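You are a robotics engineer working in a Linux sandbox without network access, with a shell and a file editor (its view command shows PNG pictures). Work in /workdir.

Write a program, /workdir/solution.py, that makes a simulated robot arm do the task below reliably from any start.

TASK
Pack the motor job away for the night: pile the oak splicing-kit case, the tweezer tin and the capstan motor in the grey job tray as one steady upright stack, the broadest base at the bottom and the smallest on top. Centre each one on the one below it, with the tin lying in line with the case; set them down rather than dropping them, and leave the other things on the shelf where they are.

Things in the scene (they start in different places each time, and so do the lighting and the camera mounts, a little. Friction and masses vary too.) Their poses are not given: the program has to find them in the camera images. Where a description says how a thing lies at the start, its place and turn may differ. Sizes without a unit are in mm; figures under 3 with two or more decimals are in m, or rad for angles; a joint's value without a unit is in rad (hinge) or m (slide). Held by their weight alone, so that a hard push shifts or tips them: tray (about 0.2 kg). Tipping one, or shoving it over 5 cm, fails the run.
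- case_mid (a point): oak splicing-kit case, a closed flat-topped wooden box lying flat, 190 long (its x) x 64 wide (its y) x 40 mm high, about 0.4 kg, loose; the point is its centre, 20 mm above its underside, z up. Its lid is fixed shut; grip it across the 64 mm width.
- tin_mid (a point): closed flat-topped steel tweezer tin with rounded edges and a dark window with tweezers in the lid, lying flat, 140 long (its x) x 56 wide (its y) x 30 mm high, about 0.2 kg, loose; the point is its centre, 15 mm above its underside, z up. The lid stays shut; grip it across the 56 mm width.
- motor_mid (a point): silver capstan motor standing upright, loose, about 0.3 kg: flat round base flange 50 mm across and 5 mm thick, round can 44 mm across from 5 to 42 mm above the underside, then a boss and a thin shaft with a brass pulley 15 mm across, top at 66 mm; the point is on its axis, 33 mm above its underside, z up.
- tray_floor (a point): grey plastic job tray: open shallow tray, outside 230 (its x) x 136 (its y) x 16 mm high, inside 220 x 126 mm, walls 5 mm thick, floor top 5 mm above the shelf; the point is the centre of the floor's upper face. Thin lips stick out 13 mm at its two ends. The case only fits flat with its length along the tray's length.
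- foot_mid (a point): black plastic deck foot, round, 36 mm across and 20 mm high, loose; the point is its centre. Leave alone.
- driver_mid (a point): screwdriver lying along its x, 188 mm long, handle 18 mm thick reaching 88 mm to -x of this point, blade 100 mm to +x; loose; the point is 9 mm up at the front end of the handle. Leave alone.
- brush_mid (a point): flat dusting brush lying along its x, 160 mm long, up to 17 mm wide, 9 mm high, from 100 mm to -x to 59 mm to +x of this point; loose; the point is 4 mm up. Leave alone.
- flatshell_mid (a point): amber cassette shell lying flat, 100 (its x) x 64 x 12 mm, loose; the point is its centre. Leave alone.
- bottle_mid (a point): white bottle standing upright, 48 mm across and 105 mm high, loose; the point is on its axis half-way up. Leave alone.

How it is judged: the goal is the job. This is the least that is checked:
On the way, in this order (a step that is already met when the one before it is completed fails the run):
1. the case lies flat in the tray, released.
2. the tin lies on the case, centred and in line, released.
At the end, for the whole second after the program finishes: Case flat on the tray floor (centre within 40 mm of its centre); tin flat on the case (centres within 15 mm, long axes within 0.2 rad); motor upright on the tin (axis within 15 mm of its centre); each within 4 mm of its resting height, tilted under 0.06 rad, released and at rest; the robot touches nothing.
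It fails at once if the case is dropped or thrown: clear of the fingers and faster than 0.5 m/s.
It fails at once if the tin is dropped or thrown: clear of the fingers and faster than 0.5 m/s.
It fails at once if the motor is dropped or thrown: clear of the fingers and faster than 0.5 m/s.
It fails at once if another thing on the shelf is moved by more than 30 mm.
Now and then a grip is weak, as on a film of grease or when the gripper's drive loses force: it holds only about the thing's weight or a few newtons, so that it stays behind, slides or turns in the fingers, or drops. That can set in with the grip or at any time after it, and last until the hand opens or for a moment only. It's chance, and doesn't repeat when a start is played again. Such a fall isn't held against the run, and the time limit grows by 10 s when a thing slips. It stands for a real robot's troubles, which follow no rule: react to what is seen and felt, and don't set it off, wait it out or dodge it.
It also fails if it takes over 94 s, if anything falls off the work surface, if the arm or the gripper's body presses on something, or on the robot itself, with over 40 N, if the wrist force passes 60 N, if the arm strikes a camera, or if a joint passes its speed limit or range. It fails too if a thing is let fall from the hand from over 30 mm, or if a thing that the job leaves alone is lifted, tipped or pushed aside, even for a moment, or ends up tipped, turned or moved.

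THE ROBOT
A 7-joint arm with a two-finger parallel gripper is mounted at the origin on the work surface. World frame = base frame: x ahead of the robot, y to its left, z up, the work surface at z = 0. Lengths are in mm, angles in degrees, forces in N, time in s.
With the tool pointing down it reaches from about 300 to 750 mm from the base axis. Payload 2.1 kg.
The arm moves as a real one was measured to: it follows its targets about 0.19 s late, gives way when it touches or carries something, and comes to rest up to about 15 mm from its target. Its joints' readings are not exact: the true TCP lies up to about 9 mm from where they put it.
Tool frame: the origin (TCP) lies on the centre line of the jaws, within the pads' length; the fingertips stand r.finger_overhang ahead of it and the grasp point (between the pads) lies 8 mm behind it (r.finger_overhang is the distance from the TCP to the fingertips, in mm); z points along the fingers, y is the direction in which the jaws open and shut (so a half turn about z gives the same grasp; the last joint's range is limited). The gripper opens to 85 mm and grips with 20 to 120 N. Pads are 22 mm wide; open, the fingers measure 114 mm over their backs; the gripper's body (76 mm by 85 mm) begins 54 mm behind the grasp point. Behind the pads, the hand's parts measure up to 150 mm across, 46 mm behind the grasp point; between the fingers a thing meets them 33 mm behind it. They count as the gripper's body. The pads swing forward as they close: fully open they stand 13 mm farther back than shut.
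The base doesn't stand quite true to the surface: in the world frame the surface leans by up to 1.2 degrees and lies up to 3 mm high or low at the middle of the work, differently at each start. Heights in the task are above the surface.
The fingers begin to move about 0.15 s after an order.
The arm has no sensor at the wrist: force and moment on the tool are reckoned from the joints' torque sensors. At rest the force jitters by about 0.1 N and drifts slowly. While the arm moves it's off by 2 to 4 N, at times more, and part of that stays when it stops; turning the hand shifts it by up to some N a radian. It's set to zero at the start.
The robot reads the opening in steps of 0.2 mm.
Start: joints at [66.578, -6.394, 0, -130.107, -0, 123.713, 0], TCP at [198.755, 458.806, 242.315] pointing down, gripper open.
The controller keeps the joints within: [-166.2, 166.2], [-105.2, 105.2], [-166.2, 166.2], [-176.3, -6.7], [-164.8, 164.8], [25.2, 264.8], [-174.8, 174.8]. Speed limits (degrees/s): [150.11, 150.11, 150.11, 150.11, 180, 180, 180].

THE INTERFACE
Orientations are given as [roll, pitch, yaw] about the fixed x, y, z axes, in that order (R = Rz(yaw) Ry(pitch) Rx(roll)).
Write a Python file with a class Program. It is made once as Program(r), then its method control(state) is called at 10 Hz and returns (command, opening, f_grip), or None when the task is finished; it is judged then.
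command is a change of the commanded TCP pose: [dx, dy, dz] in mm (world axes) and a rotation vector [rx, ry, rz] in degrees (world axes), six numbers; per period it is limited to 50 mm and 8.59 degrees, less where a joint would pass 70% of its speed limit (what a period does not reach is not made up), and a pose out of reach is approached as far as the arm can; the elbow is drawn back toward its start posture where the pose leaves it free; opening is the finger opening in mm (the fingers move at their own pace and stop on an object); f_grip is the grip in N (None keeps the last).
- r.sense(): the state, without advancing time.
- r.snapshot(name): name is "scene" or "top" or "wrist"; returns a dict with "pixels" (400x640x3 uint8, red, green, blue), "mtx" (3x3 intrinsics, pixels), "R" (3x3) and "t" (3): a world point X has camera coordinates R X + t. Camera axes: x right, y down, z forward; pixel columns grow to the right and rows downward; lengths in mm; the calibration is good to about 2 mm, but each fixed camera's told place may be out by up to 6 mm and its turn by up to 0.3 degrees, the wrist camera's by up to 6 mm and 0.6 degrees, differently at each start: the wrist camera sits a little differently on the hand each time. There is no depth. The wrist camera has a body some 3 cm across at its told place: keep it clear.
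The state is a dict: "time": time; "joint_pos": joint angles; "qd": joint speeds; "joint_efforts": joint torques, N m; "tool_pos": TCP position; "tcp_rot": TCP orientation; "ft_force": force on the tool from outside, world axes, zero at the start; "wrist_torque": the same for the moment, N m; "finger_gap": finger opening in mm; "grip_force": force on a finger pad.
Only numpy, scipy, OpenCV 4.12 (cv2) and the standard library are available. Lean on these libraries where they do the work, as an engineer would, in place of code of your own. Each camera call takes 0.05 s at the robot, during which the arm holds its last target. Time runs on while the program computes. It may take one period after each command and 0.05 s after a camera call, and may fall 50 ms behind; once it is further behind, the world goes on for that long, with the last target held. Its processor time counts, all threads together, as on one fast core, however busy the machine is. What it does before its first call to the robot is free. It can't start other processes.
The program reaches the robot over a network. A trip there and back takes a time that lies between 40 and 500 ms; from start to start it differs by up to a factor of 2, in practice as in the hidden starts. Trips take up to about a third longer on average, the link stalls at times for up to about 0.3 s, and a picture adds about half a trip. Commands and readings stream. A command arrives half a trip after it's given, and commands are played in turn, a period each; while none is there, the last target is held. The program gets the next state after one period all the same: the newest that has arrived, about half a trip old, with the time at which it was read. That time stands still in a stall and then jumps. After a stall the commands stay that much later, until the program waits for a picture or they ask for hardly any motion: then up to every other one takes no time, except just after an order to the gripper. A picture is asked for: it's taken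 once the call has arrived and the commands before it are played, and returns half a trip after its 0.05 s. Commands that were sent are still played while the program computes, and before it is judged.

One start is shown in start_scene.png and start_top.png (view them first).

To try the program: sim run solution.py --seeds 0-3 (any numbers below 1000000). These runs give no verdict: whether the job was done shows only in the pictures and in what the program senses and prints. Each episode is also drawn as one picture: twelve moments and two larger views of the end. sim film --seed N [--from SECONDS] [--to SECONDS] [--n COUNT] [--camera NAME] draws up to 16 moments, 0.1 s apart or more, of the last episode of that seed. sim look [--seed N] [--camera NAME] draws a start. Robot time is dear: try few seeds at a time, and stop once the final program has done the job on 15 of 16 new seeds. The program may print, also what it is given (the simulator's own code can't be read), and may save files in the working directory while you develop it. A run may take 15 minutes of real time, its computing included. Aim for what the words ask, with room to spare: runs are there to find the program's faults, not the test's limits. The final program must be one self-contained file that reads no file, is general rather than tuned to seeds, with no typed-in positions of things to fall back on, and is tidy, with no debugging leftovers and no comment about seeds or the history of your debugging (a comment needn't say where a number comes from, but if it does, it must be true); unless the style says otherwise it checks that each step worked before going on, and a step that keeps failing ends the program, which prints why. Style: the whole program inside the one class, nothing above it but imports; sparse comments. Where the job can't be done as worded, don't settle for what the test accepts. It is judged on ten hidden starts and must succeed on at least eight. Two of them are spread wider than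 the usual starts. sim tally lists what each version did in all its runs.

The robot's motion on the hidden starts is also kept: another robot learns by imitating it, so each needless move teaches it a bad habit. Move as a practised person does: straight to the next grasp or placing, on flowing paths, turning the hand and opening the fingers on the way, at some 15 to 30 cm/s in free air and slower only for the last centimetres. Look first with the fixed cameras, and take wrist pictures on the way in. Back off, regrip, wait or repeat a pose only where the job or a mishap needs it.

```bash
cd /workdir; ls -la; sim --help; nproc; python3 -V
```

View /workdir/start_scene.png

View /workdir/start_top.png

```text
total 672
drwxr-xr-x  3 agent agent   4096 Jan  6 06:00 .
drwxr-xr-x 23 root  root    4096 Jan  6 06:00 ..
drwxr-xr-x  2 agent agent   4096 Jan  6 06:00 pics
-rw-r--r--  1 agent agent 366932 Jan  1  1970 start_scene.png
-rw-r--r--  1 agent agent 306693 Jan  1  1970 start_top.png
usage: sim [-h] {run,look,film,tally} ...

positional arguments:
  {run,look,film,tally}

options:
  -h, --help            show this help message and exit
4
Python 3.13.15
```

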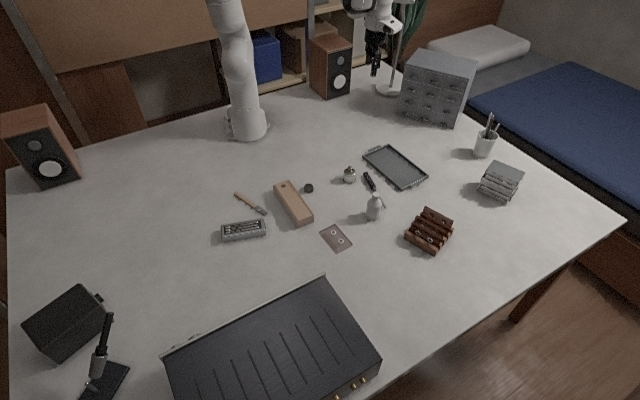

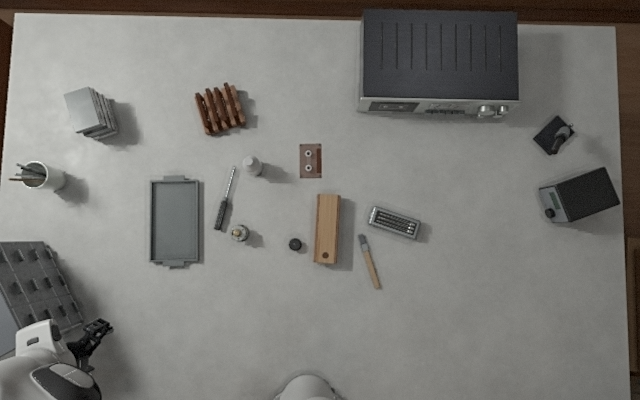

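```bash
cd /workdir; for c in run look film tally; do sim $c --help; done; ls pics; for s in 0 1 2 3 4 5; do sim look --seed $s --camera top; done; ls pics
```

```text
usage: sim run [-h] [--seeds SEEDS] [--film] program

positional arguments:
  program

options:
  -h, --help     show this help message and exit
  --seeds SEEDS
  --film
usage: sim look [-h] [--seed SEED] [--camera CAMERA]

options:
  -h, --help       show this help message and exit
  --seed SEED
  --camera CAMERA
usage: sim film [-h] [--seed SEED] [--from START] [--to STOP] [--n N]
                [--camera CAMERA]

options:
  -h, --help       show this help message and exit
  --seed SEED
  --from START
  --to STOP
  --n N
  --camera CAMERA
usage: sim tally [-h] [program]

positional arguments:
  program

options:
  -h, --help  show this help message and exit
picture: /workdir/pics/look_1.png
picture: /workdir/pics/look_2.png
picture: /workdir/pics/look_3.png
picture: /workdir/pics/look_4.png
picture: /workdir/pics/look_5.png
picture: /workdir/pics/look_6.png
look_1.png
look_2.png
look_3.png
look_4.png
look_5.png
look_6.png
```

```bash
cd /workdir; python3 -c "
import cv2,numpy as np
im=[cv2.imread(f'pics/look_{i}.png') for i in range(1,7)]
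print(im[0].shape)
cv2.imwrite('m.png',np.vstack([np.hstack(im[i:i+2]) for i in (0,2,4)]))"
```

View /workdir/m.png

```text
(400, 640, 3)
```

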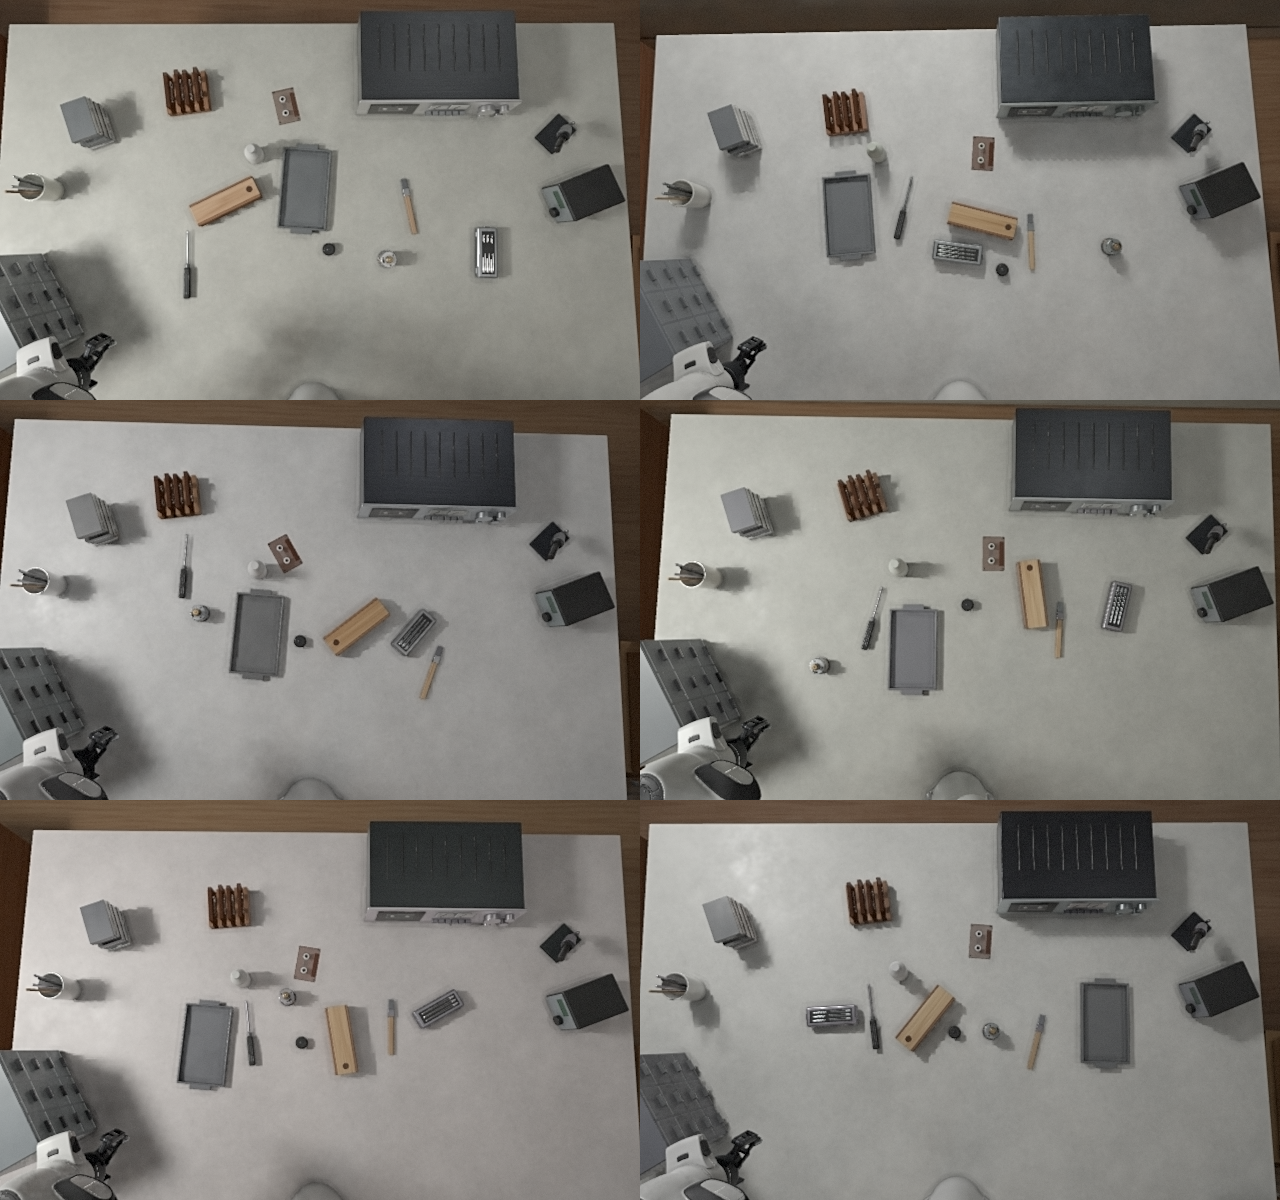

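```bash
cd /workdir; mkdir -p data; cat > probe.py <<'E'
import numpy as np, pickle, time, glob
from scipy.spatial.transform import Rotation as Ro
class Program:
    def __init__(s,r):
        s.r=r; s.log=[]; s.pics=[]
        s.g=s.run()
    def snap(s,n):
        a=s.r.sense(); p=s.r.snapshot(n); b=s.r.sense(); s.pics.append((n,p,a,b)); print(n,a['time'],b['time'])
    def move(s,p,yaw,T,op=85):
        p=np.array(p,float); n=int(T*10); d=p-s.p; dy=yaw-s.yaw
        f=lambda u:10*u**3-15*u**4+6*u**5
        for i in range(n):
            k=f((i+1)/n)-f(i/n); s.p=s.p+d*k; s.yaw+=dy*k
            yield [*(d*k),0,0,dy*k],op,40
    def wait(s,n,op=85):
        for i in range(n): yield [0]*6,op,40
    def run(s):
        st=s.r.sense(); print(st, s.r.finger_overhang,[x for x in dir(s.r) if x[0]!='_'])
        s.p=np.array(st['tool_pos'],float); s.yaw=st['tcp_rot'][2]
        for n in('top','scene','wrist'): s.snap(n)
        yield from s.move([400,150,250],0,2.0)
        yield from s.wait(10); s.snap('wrist');s.snap('top');s.snap('scene')
        yield from s.move([480,-60,180],-30,1.6)
        s.snap('wrist')
        yield from s.wait(10); s.snap('wrist')
        yield from s.wait(12,0); s.snap('wrist');s.snap('top');s.snap('scene')
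        yield from s.wait(12,85)
        pickle.dump((s.log,s.pics),open('data/probe%d.pkl'%len(glob.glob('data/probe*')),'wb'))
    def control(s,st):
        s.log.append((st,s.p.copy() if hasattr(s,'p') else None,getattr(s,'yaw',0)))
        return next(s.g,None)
E
sim run probe.py --seeds 0; ls data pics
```

```text
seed 0: ran (10.76 s)
  peaks (forces smoothed over 0.04 s; joint_speed as a share of its limit): {'wrist_N': 0.95, 'joint_speed': 0.21}
  printed:
    {'time': 0.0, 'joint_pos': array([ 6.65774438e+01, -6.27756788e+00,  4.82408555e-04, -1.30128387e+02,
           -6.75848195e-06,  1.23721851e+02,  4.77870031e-04]), 'qd': array([-0.20784185, -0.07239626, -0.16186554, -0.00949929,  0.10601239,
            0.30847127,  0.02069223]), 'joint_efforts': array([ -0.18107024, -27.22607007,  -0.24950765,  23.0556102 ,
             0.65575366,   2.44230662,   0.08041883]), 'tool_pos': array([198.63526296, 458.53393012, 241.14381897]), 'tcp_rot': array([1.79999941e+02, 1.28967851e-01, 6.65774491e+01]), 'ft_force': array([0., 0., 0.]), 'wrist_torque': array([-0.00224233, -0.00145042, -0.00337282]), 'grip_force': 0.0, 'finger_gap': 85.491} 11.0 ['PlanningError', 'finger_overhang', 'sense', 'snapshot']
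    top 0.0 0.1083
    scene 0.1083 0.2333
    wrist 0.2333 0.3667
    wrist 3.3667 3.5
    top 3.5 3.6333
    scene 3.6333 3.7583
    wrist 5.3583 5.4917
    wrist 6.4917 6.625
    wrist 7.825 7.95
    top 7.95 8.0833
    scene 8.0833 8.2083
seed 0 drawn, picture: /workdir/pics/film_1_0.png
1 run
data:
probe0.pkl

pics:
film_1_0.png
look_1.png
look_2.png
look_3.png
look_4.png
look_5.png
look_6.png
```

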